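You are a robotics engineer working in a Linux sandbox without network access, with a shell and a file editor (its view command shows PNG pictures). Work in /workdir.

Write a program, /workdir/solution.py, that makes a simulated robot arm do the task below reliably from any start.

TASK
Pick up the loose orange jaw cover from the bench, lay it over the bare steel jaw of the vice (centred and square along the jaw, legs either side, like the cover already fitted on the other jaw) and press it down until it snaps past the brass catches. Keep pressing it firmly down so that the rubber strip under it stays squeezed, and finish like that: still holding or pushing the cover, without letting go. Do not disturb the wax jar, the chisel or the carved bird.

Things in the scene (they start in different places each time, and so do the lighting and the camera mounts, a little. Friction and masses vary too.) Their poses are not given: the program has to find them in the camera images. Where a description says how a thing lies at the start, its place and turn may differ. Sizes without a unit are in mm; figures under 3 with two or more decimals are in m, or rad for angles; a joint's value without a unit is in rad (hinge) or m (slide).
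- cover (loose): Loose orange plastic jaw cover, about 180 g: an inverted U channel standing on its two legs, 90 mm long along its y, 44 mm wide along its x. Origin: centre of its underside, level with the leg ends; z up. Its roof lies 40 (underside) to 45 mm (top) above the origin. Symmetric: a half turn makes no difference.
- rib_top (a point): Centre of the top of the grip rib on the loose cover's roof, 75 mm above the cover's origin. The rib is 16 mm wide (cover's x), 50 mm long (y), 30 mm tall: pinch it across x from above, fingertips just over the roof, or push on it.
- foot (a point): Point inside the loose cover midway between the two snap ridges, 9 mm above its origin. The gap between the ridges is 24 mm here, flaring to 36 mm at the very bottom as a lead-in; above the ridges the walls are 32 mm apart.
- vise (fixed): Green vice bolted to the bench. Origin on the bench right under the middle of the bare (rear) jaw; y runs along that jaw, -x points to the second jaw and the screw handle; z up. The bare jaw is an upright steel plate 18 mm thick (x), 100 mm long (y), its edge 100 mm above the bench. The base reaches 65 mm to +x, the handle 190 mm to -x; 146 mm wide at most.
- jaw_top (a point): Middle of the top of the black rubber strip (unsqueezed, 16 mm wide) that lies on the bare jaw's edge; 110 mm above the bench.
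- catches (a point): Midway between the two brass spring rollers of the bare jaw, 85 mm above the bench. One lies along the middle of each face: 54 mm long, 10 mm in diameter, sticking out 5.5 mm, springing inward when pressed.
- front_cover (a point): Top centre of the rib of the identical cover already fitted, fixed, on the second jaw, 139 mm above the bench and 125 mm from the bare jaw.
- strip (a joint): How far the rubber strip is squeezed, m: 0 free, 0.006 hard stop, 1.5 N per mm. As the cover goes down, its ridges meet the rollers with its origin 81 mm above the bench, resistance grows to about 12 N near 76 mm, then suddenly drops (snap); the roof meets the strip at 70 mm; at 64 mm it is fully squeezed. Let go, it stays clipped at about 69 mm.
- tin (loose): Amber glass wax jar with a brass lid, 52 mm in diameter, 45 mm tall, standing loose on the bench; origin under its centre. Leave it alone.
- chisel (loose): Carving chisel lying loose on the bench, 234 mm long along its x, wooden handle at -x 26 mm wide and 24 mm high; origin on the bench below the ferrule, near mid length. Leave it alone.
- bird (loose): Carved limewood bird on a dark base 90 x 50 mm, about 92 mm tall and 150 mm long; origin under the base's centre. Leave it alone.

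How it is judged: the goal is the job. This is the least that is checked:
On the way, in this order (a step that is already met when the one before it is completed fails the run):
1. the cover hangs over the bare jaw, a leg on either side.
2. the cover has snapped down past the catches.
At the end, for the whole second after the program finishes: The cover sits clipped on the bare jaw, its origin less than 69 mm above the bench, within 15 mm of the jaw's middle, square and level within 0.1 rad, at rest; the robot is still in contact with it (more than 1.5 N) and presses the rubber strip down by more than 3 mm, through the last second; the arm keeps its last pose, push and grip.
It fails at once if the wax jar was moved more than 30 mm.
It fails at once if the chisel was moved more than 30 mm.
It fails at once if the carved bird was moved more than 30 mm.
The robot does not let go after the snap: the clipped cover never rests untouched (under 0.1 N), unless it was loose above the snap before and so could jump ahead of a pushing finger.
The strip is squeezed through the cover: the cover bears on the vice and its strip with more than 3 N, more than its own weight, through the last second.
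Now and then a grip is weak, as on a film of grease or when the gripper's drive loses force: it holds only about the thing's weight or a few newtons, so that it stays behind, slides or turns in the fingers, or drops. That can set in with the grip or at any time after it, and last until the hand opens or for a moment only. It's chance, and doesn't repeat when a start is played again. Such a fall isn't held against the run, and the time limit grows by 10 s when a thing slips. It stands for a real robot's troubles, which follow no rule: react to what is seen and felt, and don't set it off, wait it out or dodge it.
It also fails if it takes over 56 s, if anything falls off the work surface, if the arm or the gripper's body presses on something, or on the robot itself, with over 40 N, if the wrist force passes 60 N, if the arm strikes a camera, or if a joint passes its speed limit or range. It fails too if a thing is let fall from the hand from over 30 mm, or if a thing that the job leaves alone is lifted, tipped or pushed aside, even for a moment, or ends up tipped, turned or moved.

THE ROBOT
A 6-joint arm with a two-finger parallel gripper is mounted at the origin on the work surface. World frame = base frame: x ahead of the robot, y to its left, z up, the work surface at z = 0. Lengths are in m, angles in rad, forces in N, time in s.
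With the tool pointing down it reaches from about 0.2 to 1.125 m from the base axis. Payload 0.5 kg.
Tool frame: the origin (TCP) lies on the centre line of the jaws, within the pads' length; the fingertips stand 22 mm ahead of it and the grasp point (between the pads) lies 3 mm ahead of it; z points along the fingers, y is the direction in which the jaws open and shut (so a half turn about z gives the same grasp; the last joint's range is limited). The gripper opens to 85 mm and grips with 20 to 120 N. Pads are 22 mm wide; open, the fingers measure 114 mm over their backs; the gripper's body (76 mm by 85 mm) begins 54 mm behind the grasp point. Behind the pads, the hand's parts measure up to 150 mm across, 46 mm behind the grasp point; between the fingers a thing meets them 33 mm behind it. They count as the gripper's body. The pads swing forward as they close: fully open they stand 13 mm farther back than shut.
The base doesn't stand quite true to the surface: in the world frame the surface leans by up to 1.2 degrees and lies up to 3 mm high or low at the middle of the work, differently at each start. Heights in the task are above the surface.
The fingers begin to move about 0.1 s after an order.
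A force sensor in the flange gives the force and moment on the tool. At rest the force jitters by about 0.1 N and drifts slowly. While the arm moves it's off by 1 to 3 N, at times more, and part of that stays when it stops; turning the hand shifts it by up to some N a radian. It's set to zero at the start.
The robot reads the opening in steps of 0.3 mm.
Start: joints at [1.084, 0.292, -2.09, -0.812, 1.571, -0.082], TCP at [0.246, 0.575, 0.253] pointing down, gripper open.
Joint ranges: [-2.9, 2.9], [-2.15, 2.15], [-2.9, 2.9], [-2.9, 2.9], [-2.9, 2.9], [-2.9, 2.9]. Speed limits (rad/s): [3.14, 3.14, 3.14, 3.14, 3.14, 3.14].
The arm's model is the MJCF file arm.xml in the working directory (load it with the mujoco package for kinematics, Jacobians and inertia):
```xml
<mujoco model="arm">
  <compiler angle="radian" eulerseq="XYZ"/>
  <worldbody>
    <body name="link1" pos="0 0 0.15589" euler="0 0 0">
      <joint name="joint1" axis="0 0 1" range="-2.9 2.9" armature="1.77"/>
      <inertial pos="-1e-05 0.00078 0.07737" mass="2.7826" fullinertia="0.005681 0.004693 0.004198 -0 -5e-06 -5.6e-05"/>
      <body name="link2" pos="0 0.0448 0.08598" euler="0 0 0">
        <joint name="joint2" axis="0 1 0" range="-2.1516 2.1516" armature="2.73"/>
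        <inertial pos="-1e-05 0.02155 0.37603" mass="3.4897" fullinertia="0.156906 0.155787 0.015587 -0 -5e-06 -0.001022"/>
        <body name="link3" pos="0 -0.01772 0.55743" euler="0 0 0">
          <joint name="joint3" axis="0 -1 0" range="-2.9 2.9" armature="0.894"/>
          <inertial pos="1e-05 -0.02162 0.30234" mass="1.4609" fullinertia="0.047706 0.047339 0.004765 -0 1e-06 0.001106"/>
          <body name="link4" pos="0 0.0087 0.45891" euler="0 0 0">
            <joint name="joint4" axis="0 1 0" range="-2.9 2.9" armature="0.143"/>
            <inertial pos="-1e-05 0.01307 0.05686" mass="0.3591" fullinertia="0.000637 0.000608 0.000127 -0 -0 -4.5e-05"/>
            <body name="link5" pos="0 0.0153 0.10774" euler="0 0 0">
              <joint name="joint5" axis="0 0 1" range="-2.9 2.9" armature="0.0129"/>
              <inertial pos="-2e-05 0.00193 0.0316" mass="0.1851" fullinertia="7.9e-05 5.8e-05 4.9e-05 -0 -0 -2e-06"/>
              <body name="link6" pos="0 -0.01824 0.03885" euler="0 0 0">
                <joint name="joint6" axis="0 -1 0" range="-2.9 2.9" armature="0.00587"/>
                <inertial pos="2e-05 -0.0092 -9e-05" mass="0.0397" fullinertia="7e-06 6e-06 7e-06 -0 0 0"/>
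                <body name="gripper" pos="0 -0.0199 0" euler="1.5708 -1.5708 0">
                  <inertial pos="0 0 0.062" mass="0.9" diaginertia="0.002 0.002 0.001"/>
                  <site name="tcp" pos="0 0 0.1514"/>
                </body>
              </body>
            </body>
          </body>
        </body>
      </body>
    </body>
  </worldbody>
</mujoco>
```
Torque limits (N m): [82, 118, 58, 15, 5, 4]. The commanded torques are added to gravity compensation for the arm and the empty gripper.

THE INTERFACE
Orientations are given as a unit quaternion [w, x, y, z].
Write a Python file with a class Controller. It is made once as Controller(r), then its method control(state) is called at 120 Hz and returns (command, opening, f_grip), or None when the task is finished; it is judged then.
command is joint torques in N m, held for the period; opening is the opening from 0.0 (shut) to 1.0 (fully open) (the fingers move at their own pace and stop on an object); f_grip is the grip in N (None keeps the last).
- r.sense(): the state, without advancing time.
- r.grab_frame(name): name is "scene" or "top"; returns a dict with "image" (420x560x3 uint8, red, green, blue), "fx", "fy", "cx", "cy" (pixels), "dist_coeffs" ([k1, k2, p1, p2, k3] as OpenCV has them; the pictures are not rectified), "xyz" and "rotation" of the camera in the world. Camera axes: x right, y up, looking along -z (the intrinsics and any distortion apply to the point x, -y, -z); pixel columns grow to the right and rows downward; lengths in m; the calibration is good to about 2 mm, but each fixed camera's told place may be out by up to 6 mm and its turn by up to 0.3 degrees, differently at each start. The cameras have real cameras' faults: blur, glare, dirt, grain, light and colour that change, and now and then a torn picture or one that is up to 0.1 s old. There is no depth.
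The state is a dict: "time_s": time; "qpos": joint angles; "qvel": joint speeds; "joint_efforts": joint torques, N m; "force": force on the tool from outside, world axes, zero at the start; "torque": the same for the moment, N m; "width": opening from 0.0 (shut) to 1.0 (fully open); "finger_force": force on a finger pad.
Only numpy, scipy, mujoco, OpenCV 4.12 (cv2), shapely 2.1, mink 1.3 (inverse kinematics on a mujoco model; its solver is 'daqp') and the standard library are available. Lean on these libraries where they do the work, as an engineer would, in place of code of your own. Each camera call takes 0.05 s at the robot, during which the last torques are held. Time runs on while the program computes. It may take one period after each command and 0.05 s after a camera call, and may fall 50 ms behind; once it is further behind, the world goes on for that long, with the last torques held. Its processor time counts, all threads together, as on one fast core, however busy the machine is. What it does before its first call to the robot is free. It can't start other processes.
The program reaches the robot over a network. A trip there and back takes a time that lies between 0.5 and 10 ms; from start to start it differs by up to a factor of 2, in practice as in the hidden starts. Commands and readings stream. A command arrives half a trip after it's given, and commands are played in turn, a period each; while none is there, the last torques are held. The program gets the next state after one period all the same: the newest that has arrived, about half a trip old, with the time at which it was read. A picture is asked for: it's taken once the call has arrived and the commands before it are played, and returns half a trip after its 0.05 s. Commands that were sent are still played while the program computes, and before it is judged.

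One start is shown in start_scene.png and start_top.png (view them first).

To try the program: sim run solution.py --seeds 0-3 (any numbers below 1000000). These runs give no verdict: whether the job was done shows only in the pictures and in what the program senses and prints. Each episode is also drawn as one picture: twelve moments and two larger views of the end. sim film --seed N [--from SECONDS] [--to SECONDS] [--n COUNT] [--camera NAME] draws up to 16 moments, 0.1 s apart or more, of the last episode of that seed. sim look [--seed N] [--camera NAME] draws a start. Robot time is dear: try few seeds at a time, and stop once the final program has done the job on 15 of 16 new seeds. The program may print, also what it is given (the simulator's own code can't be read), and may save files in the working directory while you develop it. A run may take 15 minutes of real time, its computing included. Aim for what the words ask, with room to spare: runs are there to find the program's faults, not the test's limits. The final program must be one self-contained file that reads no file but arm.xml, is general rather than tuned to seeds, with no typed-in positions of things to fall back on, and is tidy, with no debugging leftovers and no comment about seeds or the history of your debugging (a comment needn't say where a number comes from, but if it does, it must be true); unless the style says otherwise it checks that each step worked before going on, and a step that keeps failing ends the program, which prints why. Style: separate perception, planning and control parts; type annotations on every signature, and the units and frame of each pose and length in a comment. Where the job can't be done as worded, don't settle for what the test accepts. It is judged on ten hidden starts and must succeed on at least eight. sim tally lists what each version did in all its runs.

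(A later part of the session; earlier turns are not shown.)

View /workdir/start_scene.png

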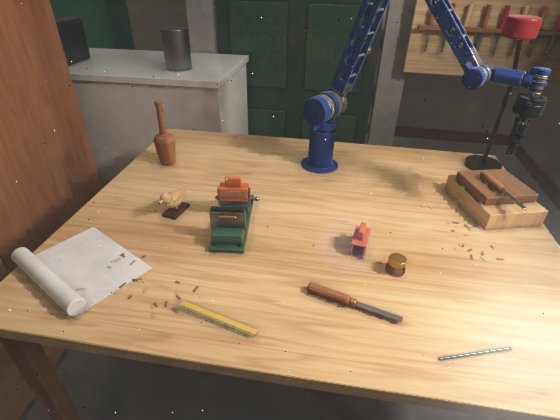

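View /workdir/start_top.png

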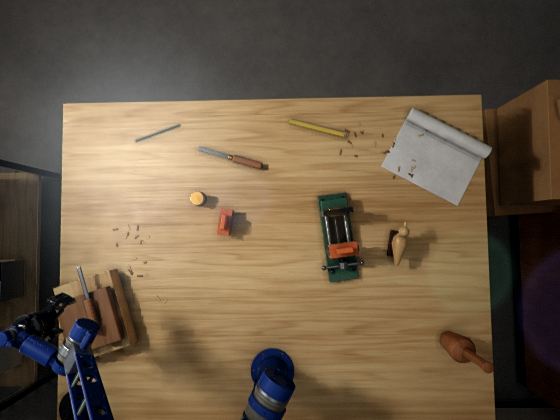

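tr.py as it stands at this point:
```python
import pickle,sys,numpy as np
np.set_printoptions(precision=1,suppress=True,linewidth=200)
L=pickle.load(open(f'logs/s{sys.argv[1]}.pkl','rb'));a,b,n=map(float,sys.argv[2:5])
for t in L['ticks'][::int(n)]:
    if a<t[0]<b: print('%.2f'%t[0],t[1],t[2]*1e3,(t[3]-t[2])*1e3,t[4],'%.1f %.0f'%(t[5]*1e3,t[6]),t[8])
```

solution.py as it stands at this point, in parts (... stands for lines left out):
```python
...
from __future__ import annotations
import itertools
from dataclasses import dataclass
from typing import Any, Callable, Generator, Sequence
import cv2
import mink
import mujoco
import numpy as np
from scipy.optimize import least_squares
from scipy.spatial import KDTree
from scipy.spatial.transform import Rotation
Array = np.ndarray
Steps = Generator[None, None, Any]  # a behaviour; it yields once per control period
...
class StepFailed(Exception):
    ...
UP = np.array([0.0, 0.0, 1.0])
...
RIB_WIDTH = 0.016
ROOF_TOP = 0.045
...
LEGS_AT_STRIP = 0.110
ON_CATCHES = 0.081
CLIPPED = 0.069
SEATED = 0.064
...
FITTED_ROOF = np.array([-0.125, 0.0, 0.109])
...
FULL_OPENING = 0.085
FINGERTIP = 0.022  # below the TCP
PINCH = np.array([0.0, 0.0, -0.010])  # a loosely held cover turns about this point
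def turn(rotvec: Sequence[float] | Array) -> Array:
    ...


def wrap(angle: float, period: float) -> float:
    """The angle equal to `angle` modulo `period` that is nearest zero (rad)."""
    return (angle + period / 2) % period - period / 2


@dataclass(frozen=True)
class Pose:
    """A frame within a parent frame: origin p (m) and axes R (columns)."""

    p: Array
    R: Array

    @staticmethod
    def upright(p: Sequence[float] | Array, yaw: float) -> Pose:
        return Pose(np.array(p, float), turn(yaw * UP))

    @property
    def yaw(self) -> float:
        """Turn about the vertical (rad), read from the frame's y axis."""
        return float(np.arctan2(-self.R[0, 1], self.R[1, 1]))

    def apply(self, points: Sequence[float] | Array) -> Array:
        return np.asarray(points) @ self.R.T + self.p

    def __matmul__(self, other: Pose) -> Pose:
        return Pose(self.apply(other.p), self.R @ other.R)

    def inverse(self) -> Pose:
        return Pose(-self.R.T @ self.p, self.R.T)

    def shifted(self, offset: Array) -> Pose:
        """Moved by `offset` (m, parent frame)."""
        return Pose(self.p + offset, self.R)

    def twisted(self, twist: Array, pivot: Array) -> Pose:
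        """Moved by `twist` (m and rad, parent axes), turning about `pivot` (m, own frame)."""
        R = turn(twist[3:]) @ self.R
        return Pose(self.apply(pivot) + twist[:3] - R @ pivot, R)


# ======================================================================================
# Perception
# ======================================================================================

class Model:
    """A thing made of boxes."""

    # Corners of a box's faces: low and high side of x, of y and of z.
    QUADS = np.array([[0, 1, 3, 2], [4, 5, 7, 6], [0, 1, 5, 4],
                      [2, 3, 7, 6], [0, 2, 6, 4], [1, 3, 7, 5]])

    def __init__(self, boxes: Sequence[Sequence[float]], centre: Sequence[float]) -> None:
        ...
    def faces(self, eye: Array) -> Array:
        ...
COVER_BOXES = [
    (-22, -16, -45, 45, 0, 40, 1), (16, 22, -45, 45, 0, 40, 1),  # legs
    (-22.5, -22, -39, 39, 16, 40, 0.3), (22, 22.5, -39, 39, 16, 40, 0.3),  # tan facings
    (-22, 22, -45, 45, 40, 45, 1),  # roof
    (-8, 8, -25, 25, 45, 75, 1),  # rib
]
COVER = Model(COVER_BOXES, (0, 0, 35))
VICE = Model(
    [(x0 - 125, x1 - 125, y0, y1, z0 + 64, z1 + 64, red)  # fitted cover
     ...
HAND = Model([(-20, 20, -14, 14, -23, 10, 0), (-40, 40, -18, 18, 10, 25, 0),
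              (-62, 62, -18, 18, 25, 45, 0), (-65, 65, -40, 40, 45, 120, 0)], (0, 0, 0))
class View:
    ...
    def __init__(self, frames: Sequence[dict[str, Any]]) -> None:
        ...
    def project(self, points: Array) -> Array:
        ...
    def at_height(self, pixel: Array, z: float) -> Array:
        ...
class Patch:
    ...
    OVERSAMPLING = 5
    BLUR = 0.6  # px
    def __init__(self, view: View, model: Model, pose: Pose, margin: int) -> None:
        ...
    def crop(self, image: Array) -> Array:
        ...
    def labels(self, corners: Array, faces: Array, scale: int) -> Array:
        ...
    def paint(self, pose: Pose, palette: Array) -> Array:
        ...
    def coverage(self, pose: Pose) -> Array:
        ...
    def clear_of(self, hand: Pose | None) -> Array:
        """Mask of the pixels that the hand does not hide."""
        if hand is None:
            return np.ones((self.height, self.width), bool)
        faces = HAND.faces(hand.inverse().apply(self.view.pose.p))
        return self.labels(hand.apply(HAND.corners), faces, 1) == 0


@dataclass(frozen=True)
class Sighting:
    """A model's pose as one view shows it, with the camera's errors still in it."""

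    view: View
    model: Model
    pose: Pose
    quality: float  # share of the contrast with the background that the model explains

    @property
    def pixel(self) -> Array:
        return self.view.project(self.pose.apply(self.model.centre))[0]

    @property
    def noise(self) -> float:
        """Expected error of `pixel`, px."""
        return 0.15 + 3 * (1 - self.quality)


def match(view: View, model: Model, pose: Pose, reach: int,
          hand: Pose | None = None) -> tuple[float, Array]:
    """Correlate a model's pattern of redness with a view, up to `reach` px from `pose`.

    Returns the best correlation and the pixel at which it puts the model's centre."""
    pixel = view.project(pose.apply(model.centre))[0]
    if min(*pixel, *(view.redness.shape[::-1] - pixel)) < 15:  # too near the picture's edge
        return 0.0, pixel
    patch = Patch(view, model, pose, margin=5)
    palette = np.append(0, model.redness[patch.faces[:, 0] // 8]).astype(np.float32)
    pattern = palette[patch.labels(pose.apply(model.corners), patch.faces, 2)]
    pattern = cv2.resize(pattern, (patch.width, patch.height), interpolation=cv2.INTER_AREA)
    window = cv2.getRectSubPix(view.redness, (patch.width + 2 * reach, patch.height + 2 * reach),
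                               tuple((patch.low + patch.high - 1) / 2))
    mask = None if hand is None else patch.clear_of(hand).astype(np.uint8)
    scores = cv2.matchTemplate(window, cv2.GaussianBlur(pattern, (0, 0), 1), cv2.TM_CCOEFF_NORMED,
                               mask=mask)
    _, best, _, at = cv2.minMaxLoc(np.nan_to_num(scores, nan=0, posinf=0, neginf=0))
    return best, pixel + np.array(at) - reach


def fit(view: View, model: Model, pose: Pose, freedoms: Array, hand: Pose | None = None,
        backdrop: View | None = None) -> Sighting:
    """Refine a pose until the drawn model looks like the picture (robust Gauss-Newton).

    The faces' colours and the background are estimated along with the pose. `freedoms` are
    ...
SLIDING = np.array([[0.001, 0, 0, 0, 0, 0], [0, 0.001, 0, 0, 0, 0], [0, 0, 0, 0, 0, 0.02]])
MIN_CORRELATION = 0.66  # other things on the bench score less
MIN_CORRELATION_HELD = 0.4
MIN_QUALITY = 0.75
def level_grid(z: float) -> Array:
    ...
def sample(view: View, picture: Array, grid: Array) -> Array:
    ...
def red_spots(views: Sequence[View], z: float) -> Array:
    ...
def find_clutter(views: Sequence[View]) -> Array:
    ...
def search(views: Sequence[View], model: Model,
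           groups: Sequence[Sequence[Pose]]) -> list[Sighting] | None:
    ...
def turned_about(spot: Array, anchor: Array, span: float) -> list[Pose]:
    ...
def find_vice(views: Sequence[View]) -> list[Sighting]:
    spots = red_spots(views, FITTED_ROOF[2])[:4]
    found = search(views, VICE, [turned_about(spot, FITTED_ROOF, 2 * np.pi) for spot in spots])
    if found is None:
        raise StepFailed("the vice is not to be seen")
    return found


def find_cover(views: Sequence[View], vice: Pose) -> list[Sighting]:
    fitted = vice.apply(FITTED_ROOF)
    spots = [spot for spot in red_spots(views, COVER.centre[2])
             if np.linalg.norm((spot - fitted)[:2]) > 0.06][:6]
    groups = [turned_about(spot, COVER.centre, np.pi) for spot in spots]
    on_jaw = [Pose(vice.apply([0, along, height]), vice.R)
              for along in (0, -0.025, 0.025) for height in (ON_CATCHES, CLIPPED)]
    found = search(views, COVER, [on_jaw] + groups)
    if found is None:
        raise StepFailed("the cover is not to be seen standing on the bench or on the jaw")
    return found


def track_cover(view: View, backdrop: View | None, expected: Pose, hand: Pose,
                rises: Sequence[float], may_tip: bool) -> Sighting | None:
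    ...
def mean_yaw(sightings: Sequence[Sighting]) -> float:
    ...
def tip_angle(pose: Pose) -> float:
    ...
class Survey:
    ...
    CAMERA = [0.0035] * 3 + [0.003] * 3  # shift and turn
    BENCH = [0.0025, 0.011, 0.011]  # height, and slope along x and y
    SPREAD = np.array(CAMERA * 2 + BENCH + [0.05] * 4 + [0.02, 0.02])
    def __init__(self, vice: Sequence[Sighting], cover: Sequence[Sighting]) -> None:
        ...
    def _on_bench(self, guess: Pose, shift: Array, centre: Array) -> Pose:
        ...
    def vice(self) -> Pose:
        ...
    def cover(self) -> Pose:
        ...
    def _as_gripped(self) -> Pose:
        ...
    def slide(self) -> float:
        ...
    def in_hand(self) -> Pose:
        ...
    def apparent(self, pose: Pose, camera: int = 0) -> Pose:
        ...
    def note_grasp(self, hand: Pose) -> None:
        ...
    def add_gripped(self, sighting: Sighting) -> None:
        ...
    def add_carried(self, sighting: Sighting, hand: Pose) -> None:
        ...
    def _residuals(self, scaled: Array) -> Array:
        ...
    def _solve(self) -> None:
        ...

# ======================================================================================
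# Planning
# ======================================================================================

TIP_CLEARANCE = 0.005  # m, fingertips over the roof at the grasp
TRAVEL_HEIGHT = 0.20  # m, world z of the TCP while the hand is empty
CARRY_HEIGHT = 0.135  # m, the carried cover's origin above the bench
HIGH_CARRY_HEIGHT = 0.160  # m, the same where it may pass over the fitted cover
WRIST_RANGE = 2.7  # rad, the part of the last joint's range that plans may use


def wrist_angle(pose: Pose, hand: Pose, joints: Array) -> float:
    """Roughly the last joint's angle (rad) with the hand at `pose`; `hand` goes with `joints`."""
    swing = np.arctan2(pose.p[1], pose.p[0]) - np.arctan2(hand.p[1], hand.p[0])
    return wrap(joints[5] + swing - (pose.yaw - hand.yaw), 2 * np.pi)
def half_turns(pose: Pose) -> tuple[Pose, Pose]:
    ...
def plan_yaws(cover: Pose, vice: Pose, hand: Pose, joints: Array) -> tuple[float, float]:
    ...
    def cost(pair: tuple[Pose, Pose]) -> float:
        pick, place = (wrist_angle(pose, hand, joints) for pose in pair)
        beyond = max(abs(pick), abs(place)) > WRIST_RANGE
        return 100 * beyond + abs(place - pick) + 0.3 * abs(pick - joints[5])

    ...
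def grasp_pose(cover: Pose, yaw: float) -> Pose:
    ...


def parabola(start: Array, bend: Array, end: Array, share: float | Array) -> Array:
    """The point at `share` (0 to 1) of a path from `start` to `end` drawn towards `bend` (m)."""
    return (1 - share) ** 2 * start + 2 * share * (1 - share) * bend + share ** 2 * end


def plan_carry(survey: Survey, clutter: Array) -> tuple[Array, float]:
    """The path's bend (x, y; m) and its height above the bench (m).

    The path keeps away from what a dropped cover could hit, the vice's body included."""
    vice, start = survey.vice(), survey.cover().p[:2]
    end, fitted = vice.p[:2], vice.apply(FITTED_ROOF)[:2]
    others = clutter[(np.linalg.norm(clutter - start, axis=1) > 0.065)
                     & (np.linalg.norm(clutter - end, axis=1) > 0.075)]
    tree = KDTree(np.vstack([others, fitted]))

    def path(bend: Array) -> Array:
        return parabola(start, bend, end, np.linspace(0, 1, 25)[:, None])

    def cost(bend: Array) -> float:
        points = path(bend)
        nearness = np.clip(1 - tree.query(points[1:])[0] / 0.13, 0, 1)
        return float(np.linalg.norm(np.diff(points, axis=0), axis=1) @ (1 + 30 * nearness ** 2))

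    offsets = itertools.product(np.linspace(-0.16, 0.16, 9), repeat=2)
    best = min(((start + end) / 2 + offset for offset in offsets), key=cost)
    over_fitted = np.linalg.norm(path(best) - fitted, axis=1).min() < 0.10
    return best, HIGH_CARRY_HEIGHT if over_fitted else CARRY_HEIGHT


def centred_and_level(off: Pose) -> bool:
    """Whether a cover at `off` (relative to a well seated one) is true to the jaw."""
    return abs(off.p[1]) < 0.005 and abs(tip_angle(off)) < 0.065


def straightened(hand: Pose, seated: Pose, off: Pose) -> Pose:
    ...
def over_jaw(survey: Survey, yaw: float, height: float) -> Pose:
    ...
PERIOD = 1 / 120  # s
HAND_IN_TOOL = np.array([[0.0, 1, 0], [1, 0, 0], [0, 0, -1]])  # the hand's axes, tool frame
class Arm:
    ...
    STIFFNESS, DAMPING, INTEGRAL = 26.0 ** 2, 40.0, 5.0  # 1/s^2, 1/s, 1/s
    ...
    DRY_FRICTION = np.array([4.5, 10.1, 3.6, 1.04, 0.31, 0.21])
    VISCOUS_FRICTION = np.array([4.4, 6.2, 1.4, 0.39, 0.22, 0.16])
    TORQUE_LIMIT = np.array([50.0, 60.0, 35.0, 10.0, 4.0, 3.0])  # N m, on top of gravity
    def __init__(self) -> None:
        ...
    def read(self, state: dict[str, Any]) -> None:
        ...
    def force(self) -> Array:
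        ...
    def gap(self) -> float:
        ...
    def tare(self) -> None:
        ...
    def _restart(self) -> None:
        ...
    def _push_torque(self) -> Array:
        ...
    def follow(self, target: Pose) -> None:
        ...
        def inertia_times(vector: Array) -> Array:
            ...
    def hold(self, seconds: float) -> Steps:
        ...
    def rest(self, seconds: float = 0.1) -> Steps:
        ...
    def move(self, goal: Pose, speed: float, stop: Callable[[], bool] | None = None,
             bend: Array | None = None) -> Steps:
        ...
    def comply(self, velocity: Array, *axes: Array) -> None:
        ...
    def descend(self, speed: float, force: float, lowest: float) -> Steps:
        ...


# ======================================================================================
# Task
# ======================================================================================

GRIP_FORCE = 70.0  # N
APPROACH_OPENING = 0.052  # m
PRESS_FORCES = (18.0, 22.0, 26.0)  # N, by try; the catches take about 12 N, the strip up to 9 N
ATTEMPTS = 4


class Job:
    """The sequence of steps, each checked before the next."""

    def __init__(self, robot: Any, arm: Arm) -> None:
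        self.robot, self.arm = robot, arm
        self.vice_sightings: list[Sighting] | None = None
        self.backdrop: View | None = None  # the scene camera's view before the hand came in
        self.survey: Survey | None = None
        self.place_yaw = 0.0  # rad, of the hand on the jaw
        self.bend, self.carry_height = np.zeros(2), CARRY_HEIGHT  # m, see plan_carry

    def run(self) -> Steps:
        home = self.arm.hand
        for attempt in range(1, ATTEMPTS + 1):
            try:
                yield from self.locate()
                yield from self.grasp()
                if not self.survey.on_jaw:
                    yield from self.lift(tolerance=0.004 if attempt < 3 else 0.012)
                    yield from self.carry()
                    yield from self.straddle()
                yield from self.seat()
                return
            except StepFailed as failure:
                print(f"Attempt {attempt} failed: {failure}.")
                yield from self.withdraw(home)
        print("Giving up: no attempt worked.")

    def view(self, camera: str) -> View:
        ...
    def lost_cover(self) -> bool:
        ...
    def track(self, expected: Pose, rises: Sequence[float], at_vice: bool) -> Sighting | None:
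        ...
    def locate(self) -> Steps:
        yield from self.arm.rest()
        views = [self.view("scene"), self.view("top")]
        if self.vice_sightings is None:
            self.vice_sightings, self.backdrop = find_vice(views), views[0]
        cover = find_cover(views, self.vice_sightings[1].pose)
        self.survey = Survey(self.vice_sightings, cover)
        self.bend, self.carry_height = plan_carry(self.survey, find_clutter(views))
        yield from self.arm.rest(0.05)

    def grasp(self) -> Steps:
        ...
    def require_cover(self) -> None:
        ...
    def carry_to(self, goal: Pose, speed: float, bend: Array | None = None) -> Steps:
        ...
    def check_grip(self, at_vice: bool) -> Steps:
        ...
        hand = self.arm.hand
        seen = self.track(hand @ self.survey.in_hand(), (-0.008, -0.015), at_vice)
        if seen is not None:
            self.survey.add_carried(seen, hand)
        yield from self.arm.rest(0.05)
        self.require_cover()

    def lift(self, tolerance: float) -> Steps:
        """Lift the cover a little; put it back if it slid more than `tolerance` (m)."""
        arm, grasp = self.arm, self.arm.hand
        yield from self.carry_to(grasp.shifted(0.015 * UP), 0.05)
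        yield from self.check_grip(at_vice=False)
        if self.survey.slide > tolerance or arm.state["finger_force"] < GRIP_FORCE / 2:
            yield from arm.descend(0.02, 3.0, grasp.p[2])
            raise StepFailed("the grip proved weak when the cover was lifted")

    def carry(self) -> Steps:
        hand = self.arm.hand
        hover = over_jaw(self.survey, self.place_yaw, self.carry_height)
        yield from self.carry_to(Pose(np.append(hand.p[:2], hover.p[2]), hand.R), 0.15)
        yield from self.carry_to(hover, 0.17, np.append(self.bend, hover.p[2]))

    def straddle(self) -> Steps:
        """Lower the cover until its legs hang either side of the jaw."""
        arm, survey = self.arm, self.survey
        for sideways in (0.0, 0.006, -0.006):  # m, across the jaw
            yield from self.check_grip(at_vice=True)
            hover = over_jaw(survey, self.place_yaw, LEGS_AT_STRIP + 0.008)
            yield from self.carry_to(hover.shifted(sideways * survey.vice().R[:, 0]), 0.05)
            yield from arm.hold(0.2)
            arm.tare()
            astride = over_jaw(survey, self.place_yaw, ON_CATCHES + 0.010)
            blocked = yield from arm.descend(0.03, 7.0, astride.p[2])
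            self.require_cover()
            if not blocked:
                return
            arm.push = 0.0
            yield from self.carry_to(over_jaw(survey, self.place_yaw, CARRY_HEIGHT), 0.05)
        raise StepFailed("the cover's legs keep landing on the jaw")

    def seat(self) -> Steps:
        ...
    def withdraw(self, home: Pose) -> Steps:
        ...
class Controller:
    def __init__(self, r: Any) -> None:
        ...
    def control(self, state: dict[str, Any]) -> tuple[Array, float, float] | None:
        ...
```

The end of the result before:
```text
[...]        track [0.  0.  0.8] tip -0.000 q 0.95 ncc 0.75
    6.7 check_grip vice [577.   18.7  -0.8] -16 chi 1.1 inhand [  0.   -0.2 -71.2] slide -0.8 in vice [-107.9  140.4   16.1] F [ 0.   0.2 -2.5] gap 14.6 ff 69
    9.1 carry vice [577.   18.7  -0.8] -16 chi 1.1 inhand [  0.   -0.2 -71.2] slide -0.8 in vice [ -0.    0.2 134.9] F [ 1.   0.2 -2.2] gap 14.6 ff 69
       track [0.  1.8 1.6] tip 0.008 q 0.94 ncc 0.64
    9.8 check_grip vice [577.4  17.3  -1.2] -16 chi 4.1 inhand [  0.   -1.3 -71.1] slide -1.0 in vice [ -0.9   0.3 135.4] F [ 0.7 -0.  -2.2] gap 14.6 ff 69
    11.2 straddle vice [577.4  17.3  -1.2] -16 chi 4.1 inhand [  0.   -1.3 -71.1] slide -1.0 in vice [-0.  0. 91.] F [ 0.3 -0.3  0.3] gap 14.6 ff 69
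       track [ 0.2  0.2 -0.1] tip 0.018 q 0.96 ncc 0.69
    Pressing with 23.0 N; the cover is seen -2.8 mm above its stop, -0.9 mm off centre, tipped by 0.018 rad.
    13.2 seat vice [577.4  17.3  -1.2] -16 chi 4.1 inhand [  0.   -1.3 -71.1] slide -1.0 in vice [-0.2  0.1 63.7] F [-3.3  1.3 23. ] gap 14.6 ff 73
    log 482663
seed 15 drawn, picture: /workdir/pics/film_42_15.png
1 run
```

```bash
cd /workdir; cat > vl.py <<'E'
from solution import *
import pickle,sys
rows=[]
for s in sys.argv[1:]:
    L=pickle.load(open(f'logs/s{s}.pkl','rb'));ix=[i for i,v in enumerate(L['views']) if v[0]['xyz'][2]>1]
    for i in ix[1:3]:
        r=[]
        for v in (View(L['views'][i-1]),View(L['views'][i])):
            u,w=v.project(np.array([.55,.15,.03]))[0].astype(int);r.append(cv2.resize(v.image[w-55:w+55,u-110:u+110],None,fx=4,fy=4,interpolation=cv2.INTER_CUBIC))
        rows.append(np.hstack(r))
cv2.imwrite('v.png',np.vstack(rows).clip(0,255).astype(np.uint8)[...,::-1])
E
python vl.py 10 13; sim film --seed 13 --from 6.8 --to 7.9 --n 12; sim tally | tail -4
```

View /workdir/v.png

```text
picture: /workdir/pics/part_1_13.png
version 9, dev.py: 1 runs, on seeds 10; peak wrist force 3 N, highest fall 100 mm, largest shift of a thing to be left alone 0 mm
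version 10, dev.py: 1 runs, on seeds 13; peak wrist force 9 N, highest fall 87 mm, largest shift of a thing to be left alone 70 mm
version 11, dev.py: 1 runs, on seeds 15; peak wrist force 22 N, highest fall 0 mm, largest shift of a thing to be left alone 0 mm
The program as it stands hasn't run.
```

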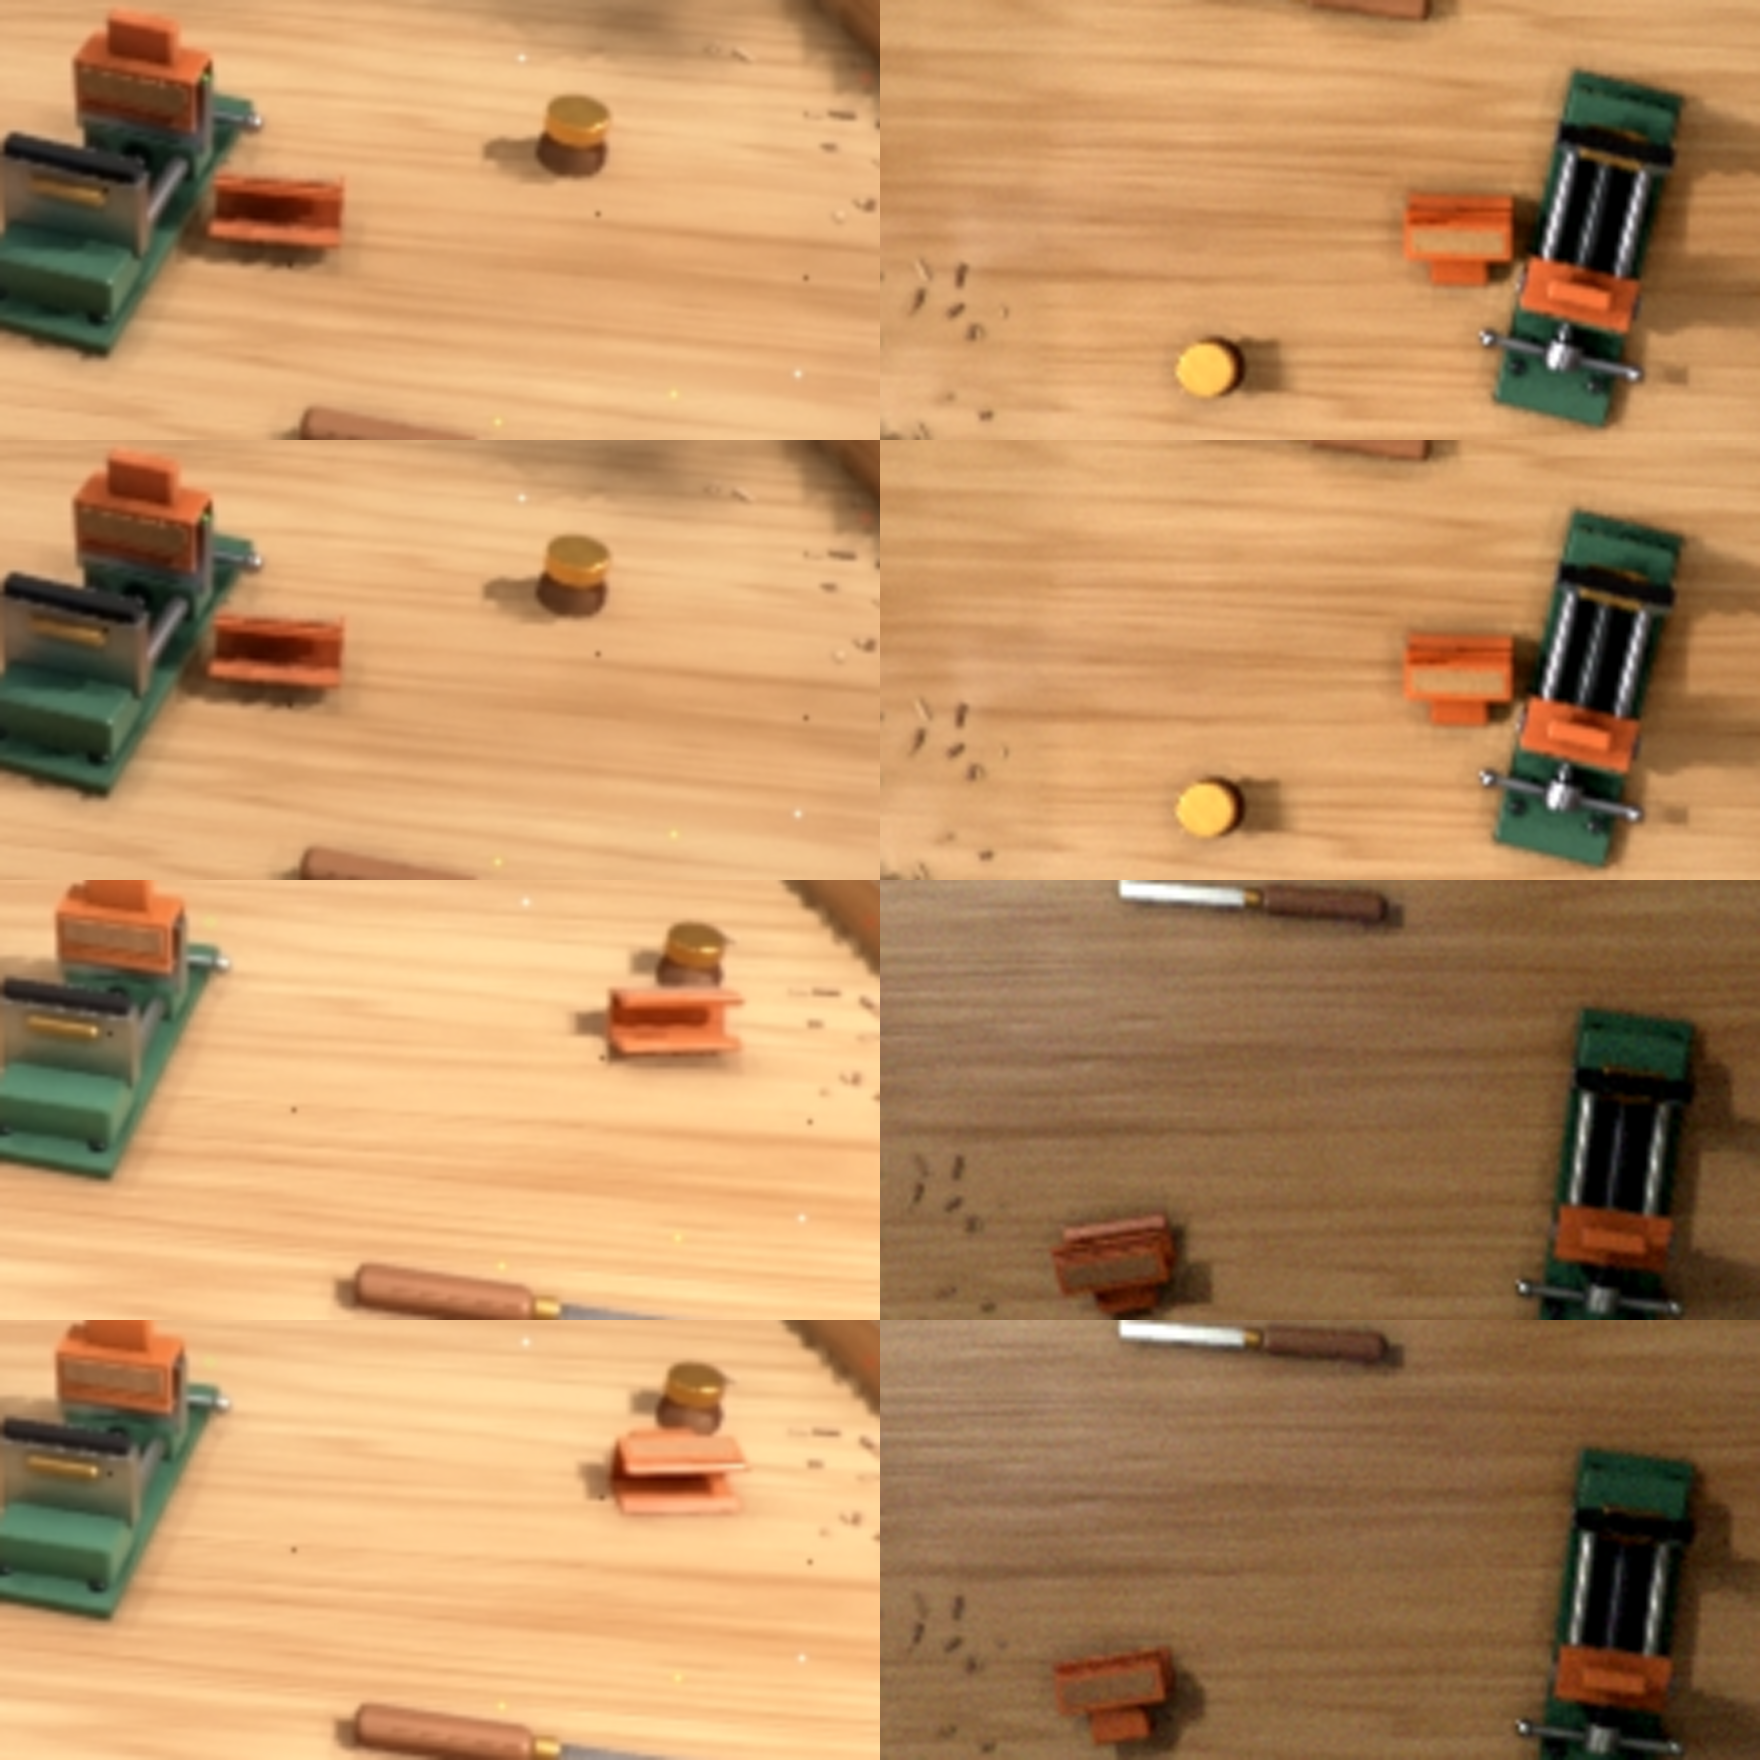

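View /workdir/pics/part_1_13.png

```bash
cd /workdir; python tr.py 13 6.8 7.5 3
```

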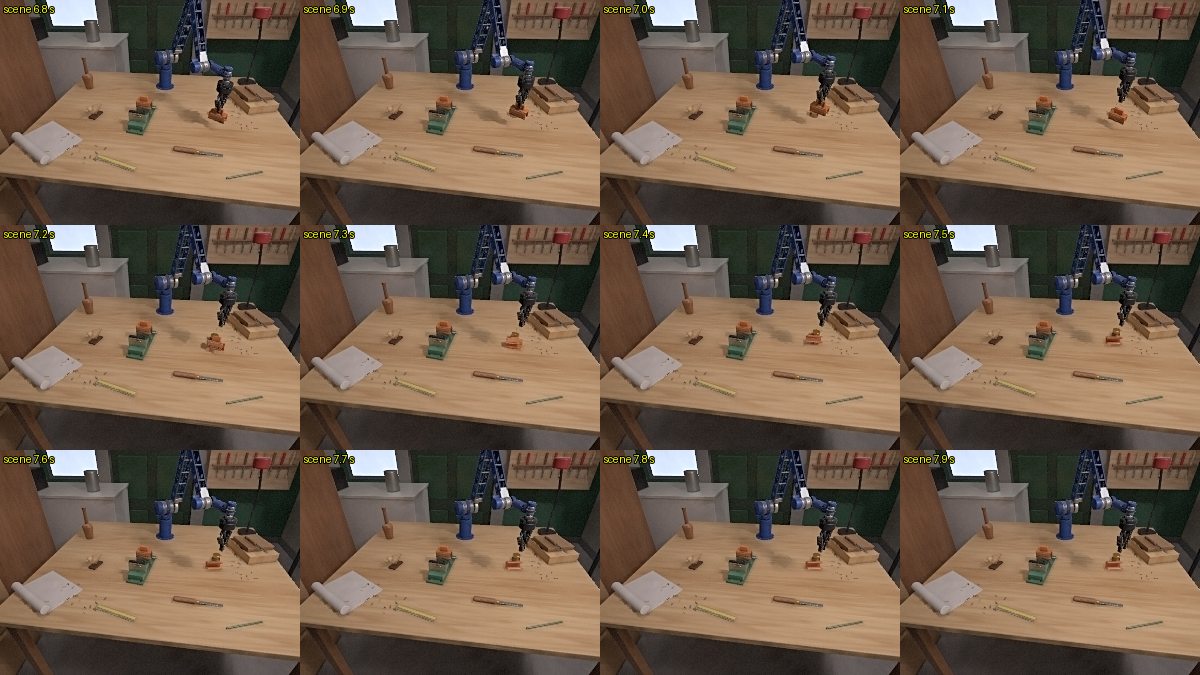

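```text
6.81 carry [515.6 323.5 135.1] [0.1 0.1 2.3] [ 0.5 -0.4 -3.5] 14.6 69 [  0.3 -16.7   4.9   1.1   0.    0. ]
6.83 carry [515.7 323.6 142.1] [0.  0.  2.4] [ 0.3 -0.3 -3. ] 14.6 69 [  0.3 -15.2   4.6   1.1   0.    0. ]
6.86 carry [515.7 323.6 149.1] [-0.   0.   2.4] [-0.  -0.3 -3.2] 14.6 69 [  0.2 -13.3   4.6   1.1   0.   -0. ]
6.88 carry [515.7 323.6 156.1] [-0.   0.   2.4] [-0.5 -0.1 -3.2] 14.6 69 [  0.1 -12.1   4.4   1.    0.   -0. ]
6.91 carry [515.8 323.6 162.9] [-0.  -0.   2.3] [-0.7  0.1 -2.9] 14.6 69 [  0.1 -10.7   4.1   1.    0.   -0. ]
6.93 carry [515.8 323.6 169.4] [-0.  -0.   2.3] [-0.7  0.3 -2.9] 14.6 69 [ 0.1 -9.1  3.9  0.9  0.  -0. ]
6.96 carry [515.7 323.6 175.7] [-0.  -0.   2.2] [-0.9  0.4 -3. ] 14.6 69 [ 0.3 -7.7  3.6  0.9  0.   0. ]
6.98 carry [515.7 323.6 181.4] [-0.   0.   2.1] [-0.7 -0.5 -2.4] 16.0 3 [ 0.2 -7.   3.6  0.8  0.   0. ]
7.01 carry [515.9 323.7 186.8] [-0.2 -0.1  1.7] [ 0.2 -0.8 -1.1] 19.0 0 [ 0.  -4.5  2.5  1.1  0.  -0. ]
7.03 carry [516.1 323.7 191.7] [-0.3 -0.2  1.3] [ 0.6 -1.  -0.4] 19.8 0 [ 0.  -3.6  1.9  1.1  0.  -0. ]
7.06 carry [516.1 323.8 195.8] [-0.4 -0.2  1. ] [ 0.6 -1.1  0. ] 20.0 0 [-0.3 -2.7  1.9  1.1  0.  -0. ]
7.08 carry [516.2 323.8 199.2] [-0.5 -0.2  0.7] [ 0.2 -0.6 -0.1] 20.0 0 [ 0.  -2.9  1.8  1.   0.   0. ]
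7.11 carry [516.1 323.8 201.8] [-0.4 -0.2  0.5] [ 0.1 -0.3 -0.2] 20.0 0 [-0.1 -3.1  1.9  1.   0.  -0. ]
7.13 carry [516.1 323.8 203.8] [-0.4 -0.2  0.3] [-0.  -0.1 -0.1] 20.0 0 [ 0.3 -3.4  2.   0.9  0.   0. ]
7.16 carry [516.  323.7 205.1] [-0.3 -0.1  0.2] [ 0.1  0.1 -0.1] 20.0 0 [ 0.1 -4.2  2.1  0.9  0.  -0. ]
7.18 carry [515.9 323.7 205.9] [-0.2 -0.1  0.1] [-0.  -0.1 -0.2] 20.0 0 [ 0.1 -5.4  2.3  0.9  0.  -0. ]
7.21 carry [515.9 323.7 206.3] [-0.2 -0.1  0. ] [ 0.1 -0.2 -0.4] 20.0 0 [ 0.4 -6.7  2.2  0.9  0.   0. ]
7.23 carry [515.8 323.6 206.3] [-0.1 -0.   0.1] [-0.  -0.1 -0.6] 20.0 0 [ 0.4 -4.6  1.6  1.   0.  -0. ]
7.26 carry [515.8 323.6 206.2] [-0.1 -0.   0.1] [ 0.  -0.1 -0.9] 20.0 0 [ 0.2 -7.1  1.7  0.9  0.  -0. ]
7.28 carry [515.8 323.6 206.3] [-0.1 -0.   0.1] [ 0.1 -0.3 -0.9] 18.7 0 [-1.3 -7.5  1.3  1.   0.  -0.1]
7.31 carry [515.8 323.6 206.3] [-0.1 -0.1  0.1] [ 0.2 -0.1 -0.8] 15.2 0 [-3.5 -9.3  0.2  1.  -0.  -0.2]
7.33 carry [515.8 323.6 206.2] [ 0.  -0.3  0.1] [ 0.1 -0.3 -1. ] 11.6 0 [ -5.3 -10.8  -0.6   0.9  -0.   -0.2]
7.36 carry [515.8 323.6 206.3] [-0.  -0.5  0.1] [-0.  -0.2 -1. ] 7.9 0 [ -5.6 -12.2  -1.7   0.9  -0.   -0.2]
7.38 carry [515.9 323.5 206.3] [-0.  -0.6  0.1] [ 0.1 -0.1 -0.7] 4.3 0 [ -5.2 -11.9  -2.2   0.8  -0.   -0.2]
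7.41 carry [516.  323.2 206.4] [-0.1 -0.6  0. ] [-0.1 -0.1 -1. ] 1.1 0 [ -4.6 -10.4  -2.5   0.8  -0.   -0.2]
7.43 carry [516.2 323.1 206.6] [-0.3 -0.6 -0.2] [-0.3 -0.1 -0.8] 0.3 0 [-4.3 -8.9 -2.8  0.9 -0.  -0.2]
7.46 carry [516.3 322.9 206.7] [-0.3 -0.6 -0.3] [-0.1  0.  -0.5] 0.0 0 [-3.9 -8.5 -2.6  0.9  0.  -0.2]
7.48 carry [516.3 322.7 206.6] [-0.3 -0.5 -0.2] [-0.  -0.2 -0.6] 0.0 0 [-3.2 -8.4 -2.1  1.  -0.  -0.2]
```

```bash
cd /workdir; python - <<'E'
s=open('solution.py').read()
def rep(a,b):
    global s
    assert s.count(a)==1,a
    s=s.replace(a,b)
def between(a,b,new):
    global s
    i=s.index(a);j=s.index(b,i);s=s[:i]+new+s[j:]
between("def plan_carry(","def centred_and_level",'''@dataclass(frozen=True)
class Route:
    """The carried cover's level path over the bench."""

    bend: Array  # x, y (m) towards which the path is drawn
    end: Array  # x, y (m): beside the jaw for a low route, else over it
    height: float  # m, of the cover's origin above the bench


def plan_route(survey: Survey, clutter: Array) -> Route:
    """A route that keeps away from what a dropped cover could hit, the vice's body included.

    Where there is room it stays low, since a cover that falls far bounces and rolls."""
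    vice, start = survey.vice(), survey.cover().p[:2]
    jaw, fitted = vice.p[:2], vice.apply(FITTED_ROOF)[:2]
    others = clutter[np.linalg.norm(clutter - start, axis=1) > 0.065]

    def clearest(end: Array, obstacles: Array) -> tuple[Array, Array]:
        """The best bend for a path to `end`, and points along that path (m)."""
        tree = KDTree(np.vstack([obstacles, fitted]))
        bends = (start + end) / 2 + list(itertools.product(np.linspace(-0.16, 0.16, 9), repeat=2))
        paths = parabola(start, bends[:, None], end, np.linspace(0, 1, 25)[:, None])
        nearness = np.clip(1 - tree.query(paths[:, 1:])[0] / 0.13, 0, 1)
        costs = (np.linalg.norm(np.diff(paths, axis=1), axis=2) * (1 + 30 * nearness ** 2)).sum(1)
        return bends[costs.argmin()], paths[costs.argmin()]

    side = np.copysign(BESIDE_JAW, vice.inverse().apply(survey.cover().p)[1])
    beside = vice.apply([0, side, 0])[:2]
    bend, path = clearest(beside, others)
    sideways = (path - jaw) @ vice.R[:2, 1] * np.sign(side)
    under_way = path[np.linalg.norm(path - start, axis=1) > 0.04]
    room = KDTree(others).query(np.vstack([under_way, beside]))[0].min()
    if sideways.min() > 0.115 and room > 0.06:
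        return Route(bend, beside, LOW_HEIGHT)
    bend, path = clearest(jaw, others[np.linalg.norm(others - jaw, axis=1) > 0.075])
    over_fitted = np.linalg.norm(path - fitted, axis=1).min() < 0.10
    return Route(bend, jaw, HIGH_HEIGHT if over_fitted else HOVER_HEIGHT)


''')
between("CARRY_HEIGHT = 0.135","WRIST_RANGE","""# Heights above the bench, m, of the carried cover's origin.
LOW_HEIGHT = 0.055  # clears the wax jar and the chisel
HOVER_HEIGHT = 0.135  # clears the bare jaw and the bird
HIGH_HEIGHT = 0.160  # clears the fitted cover
BESIDE_JAW = 0.14  # m, along the jaw from its middle to where a low route ends
""")
rep("self.bend, self.carry_height = plan_carry(self.survey, find_clutter(views))","self.route = plan_route(self.survey, find_clutter(views))")
rep("        self.bend, self.carry_height = np.zeros(2), CARRY_HEIGHT  # m, see plan_carry\n","        self.route: Route | None = None\n")
rep("""                    yield from self.lift(tolerance=0.004 if attempt < 3 else 0.012)
                    yield from self.carry()
""","""                    yield from self.carry(tolerance=0.005 if attempt < 3 else 0.012)
""")
between("    def lift(self","    def straddle",'''    def confirm_grip(self, height: float, tolerance: float) -> Steps:
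        """Set the cover down from `height` (m) if the grip is weak or it slid over `tolerance` (m)."""
        arm = self.arm
        yield from self.check_grip(at_vice=False)
        if self.survey.slide > tolerance or arm.state["finger_force"] < GRIP_FORCE / 2:
            arm.tare()
            yield from arm.descend(0.04, 6.0, arm.hand.p[2] - height - 0.003)
            raise StepFailed("the grip proved weak")

    def carry(self, tolerance: float) -> Steps:
        """Take the cover to above the jaw; `tolerance` (m) is how far it may slide in the fingers."""
        arm, survey, route = self.arm, self.survey, self.route
        grasp = arm.hand
        yield from self.carry_to(grasp.shifted(TEST_LIFT * UP), 0.05)
        yield from self.confirm_grip(TEST_LIFT, tolerance)
        lifted = grasp.shifted((route.height + survey.slide) * UP)
        yield from self.carry_to(lifted, 0.15)
        end = over_jaw(survey, self.place_yaw, route.height)
        end = end.shifted(np.append(route.end - survey.vice().p[:2], 0))
        yield from self.carry_to(end, 0.17, np.append(route.bend, (lifted.p[2] + end.p[2]) / 2))
        if route.height < HOVER_HEIGHT:
            yield from self.confirm_grip(route.height, tolerance + 0.003)
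            hover = over_jaw(survey, self.place_yaw, HOVER_HEIGHT)
            yield from self.carry_to(hover, 0.17, np.append(end.p[:2], hover.p[2] + 0.03))

''')
rep("self.place_yaw, CARRY_HEIGHT), 0.05)","self.place_yaw, HOVER_HEIGHT), 0.05)")
rep("APPROACH_OPENING = 0.052  # m\n","APPROACH_OPENING = 0.052  # m\nTEST_LIFT = 0.015  # m\n")
rep("""    if found is None:
        raise StepFailed("the cover is not to be seen standing on the bench or on the jaw")
""","""    if found is None:
        raise StepFailed("the cover is not to be seen standing on the bench or on the jaw")
""")
open('solution.py','w').write(s)
E
cat > t10.py <<'E'
from solution import *
import pickle,glob
from multiprocessing import Pool
np.set_printoptions(precision=2,suppress=True,linewidth=200)
def f(a):
    if isinstance(a,str): d=pickle.load(open(a,'rb'));V=[View(d[c][:3]) for c in ('scene','top')]
    else:
        L=pickle.load(open(f'logs/s{a[0]}.pkl','rb'));i=[i for i,v in enumerate(L['views']) if v[0]['xyz'][2]>1][a[1]];V=[View(L['views'][i-1]),View(L['views'][i])]
    v=find_vice(V);vp=v[1].pose
    sp=[s for s in red_spots(V,.035) if np.linalg.norm((s-vp.apply(FITTED_ROOF))[:2])>.06][0]
    sc=lambda G:max(np.mean([match(v,COVER,g,7)[0] for v in V]) for g in G)
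    up=sc(turned_about(sp,COVER.centre,np.pi));ly=[]
    for roll in(np.pi/2,2.0):
        G=[]
        for y in np.arange(0,2*np.pi,np.pi/12):
            R=turn(y*UP)@turn([0,roll,0]);p=sp-R@COVER.centre;p[2]=-(COVER.corners@R.T)[:,2].min();G.append(Pose(p,R))
        ly.append(sc(G))
    try: c=find_cover(V,vp);s=Survey(v,c);r=plan_route(s,find_clutter(V));q=np.array([x.quality for x in c]),r.height
    except StepFailed: q=None
    return a,'%.2f'%up,np.array(ly),q
with Pool(4) as p:
    for r in p.map(f,sorted(glob.glob('data/s0*'))+[(10,1),(13,1),(13,2)]):print(*r)
E
OMP_NUM_THREADS=1 python t10.py
```

```text
data/s000.pkl 0.81 [0.54 0.57] (array([0.97, 0.98]), 0.055)
data/s001.pkl 0.91 [0.65 0.71] (array([0.96, 0.98]), 0.135)
data/s002.pkl 0.85 [0.64 0.67] (array([0.96, 0.94]), 0.055)
data/s003.pkl 0.91 [0.62 0.72] (array([0.96, 0.97]), 0.055)
data/s004.pkl 0.84 [0.6  0.66] (array([0.97, 0.97]), 0.135)
data/s005.pkl 0.89 [0.63 0.76] (array([0.95, 0.98]), 0.055)
data/s006.pkl 0.77 [0.62 0.74] (array([0.97, 0.93]), 0.055)
data/s007.pkl 0.81 [0.62 0.73] (array([0.96, 0.96]), 0.055)
data/s008.pkl 0.89 [0.67 0.78] (array([0.96, 0.97]), 0.055)
data/s009.pkl 0.83 [0.63 0.67] (array([0.97, 0.8 ]), 0.135)
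data/s010.pkl 0.84 [0.61 0.68] (array([0.96, 0.97]), 0.055)
data/s011.pkl 0.83 [0.66 0.75] (array([0.98, 0.94]), 0.135)
data/s012.pkl 0.84 [0.6  0.65] (array([0.95, 0.96]), 0.135)
data/s013.pkl 0.84 [0.63 0.73] (array([0.97, 0.96]), 0.055)
data/s014.pkl 0.88 [0.64 0.66] (array([0.95, 0.97]), 0.055)
data/s015.pkl 0.87 [0.66 0.68] (array([0.97, 0.97]), 0.055)
data/s016.pkl 0.86 [0.59 0.68] (array([0.92, 0.96]), 0.055)
data/s017.pkl 0.89 [0.66 0.76] (array([0.95, 0.98]), 0.055)
data/s018.pkl 0.89 [0.68 0.69] (array([0.97, 0.92]), 0.055)
data/s019.pkl 0.82 [0.62 0.72] (array([0.98, 0.94]), 0.135)
(10, 1) 0.61 [0.65 0.76] None
(13, 1) 0.71 [0.78 0.87] (array([0.94, 0.71]), 0.055)
(13, 2) 0.65 [0.84 0.75] None
```

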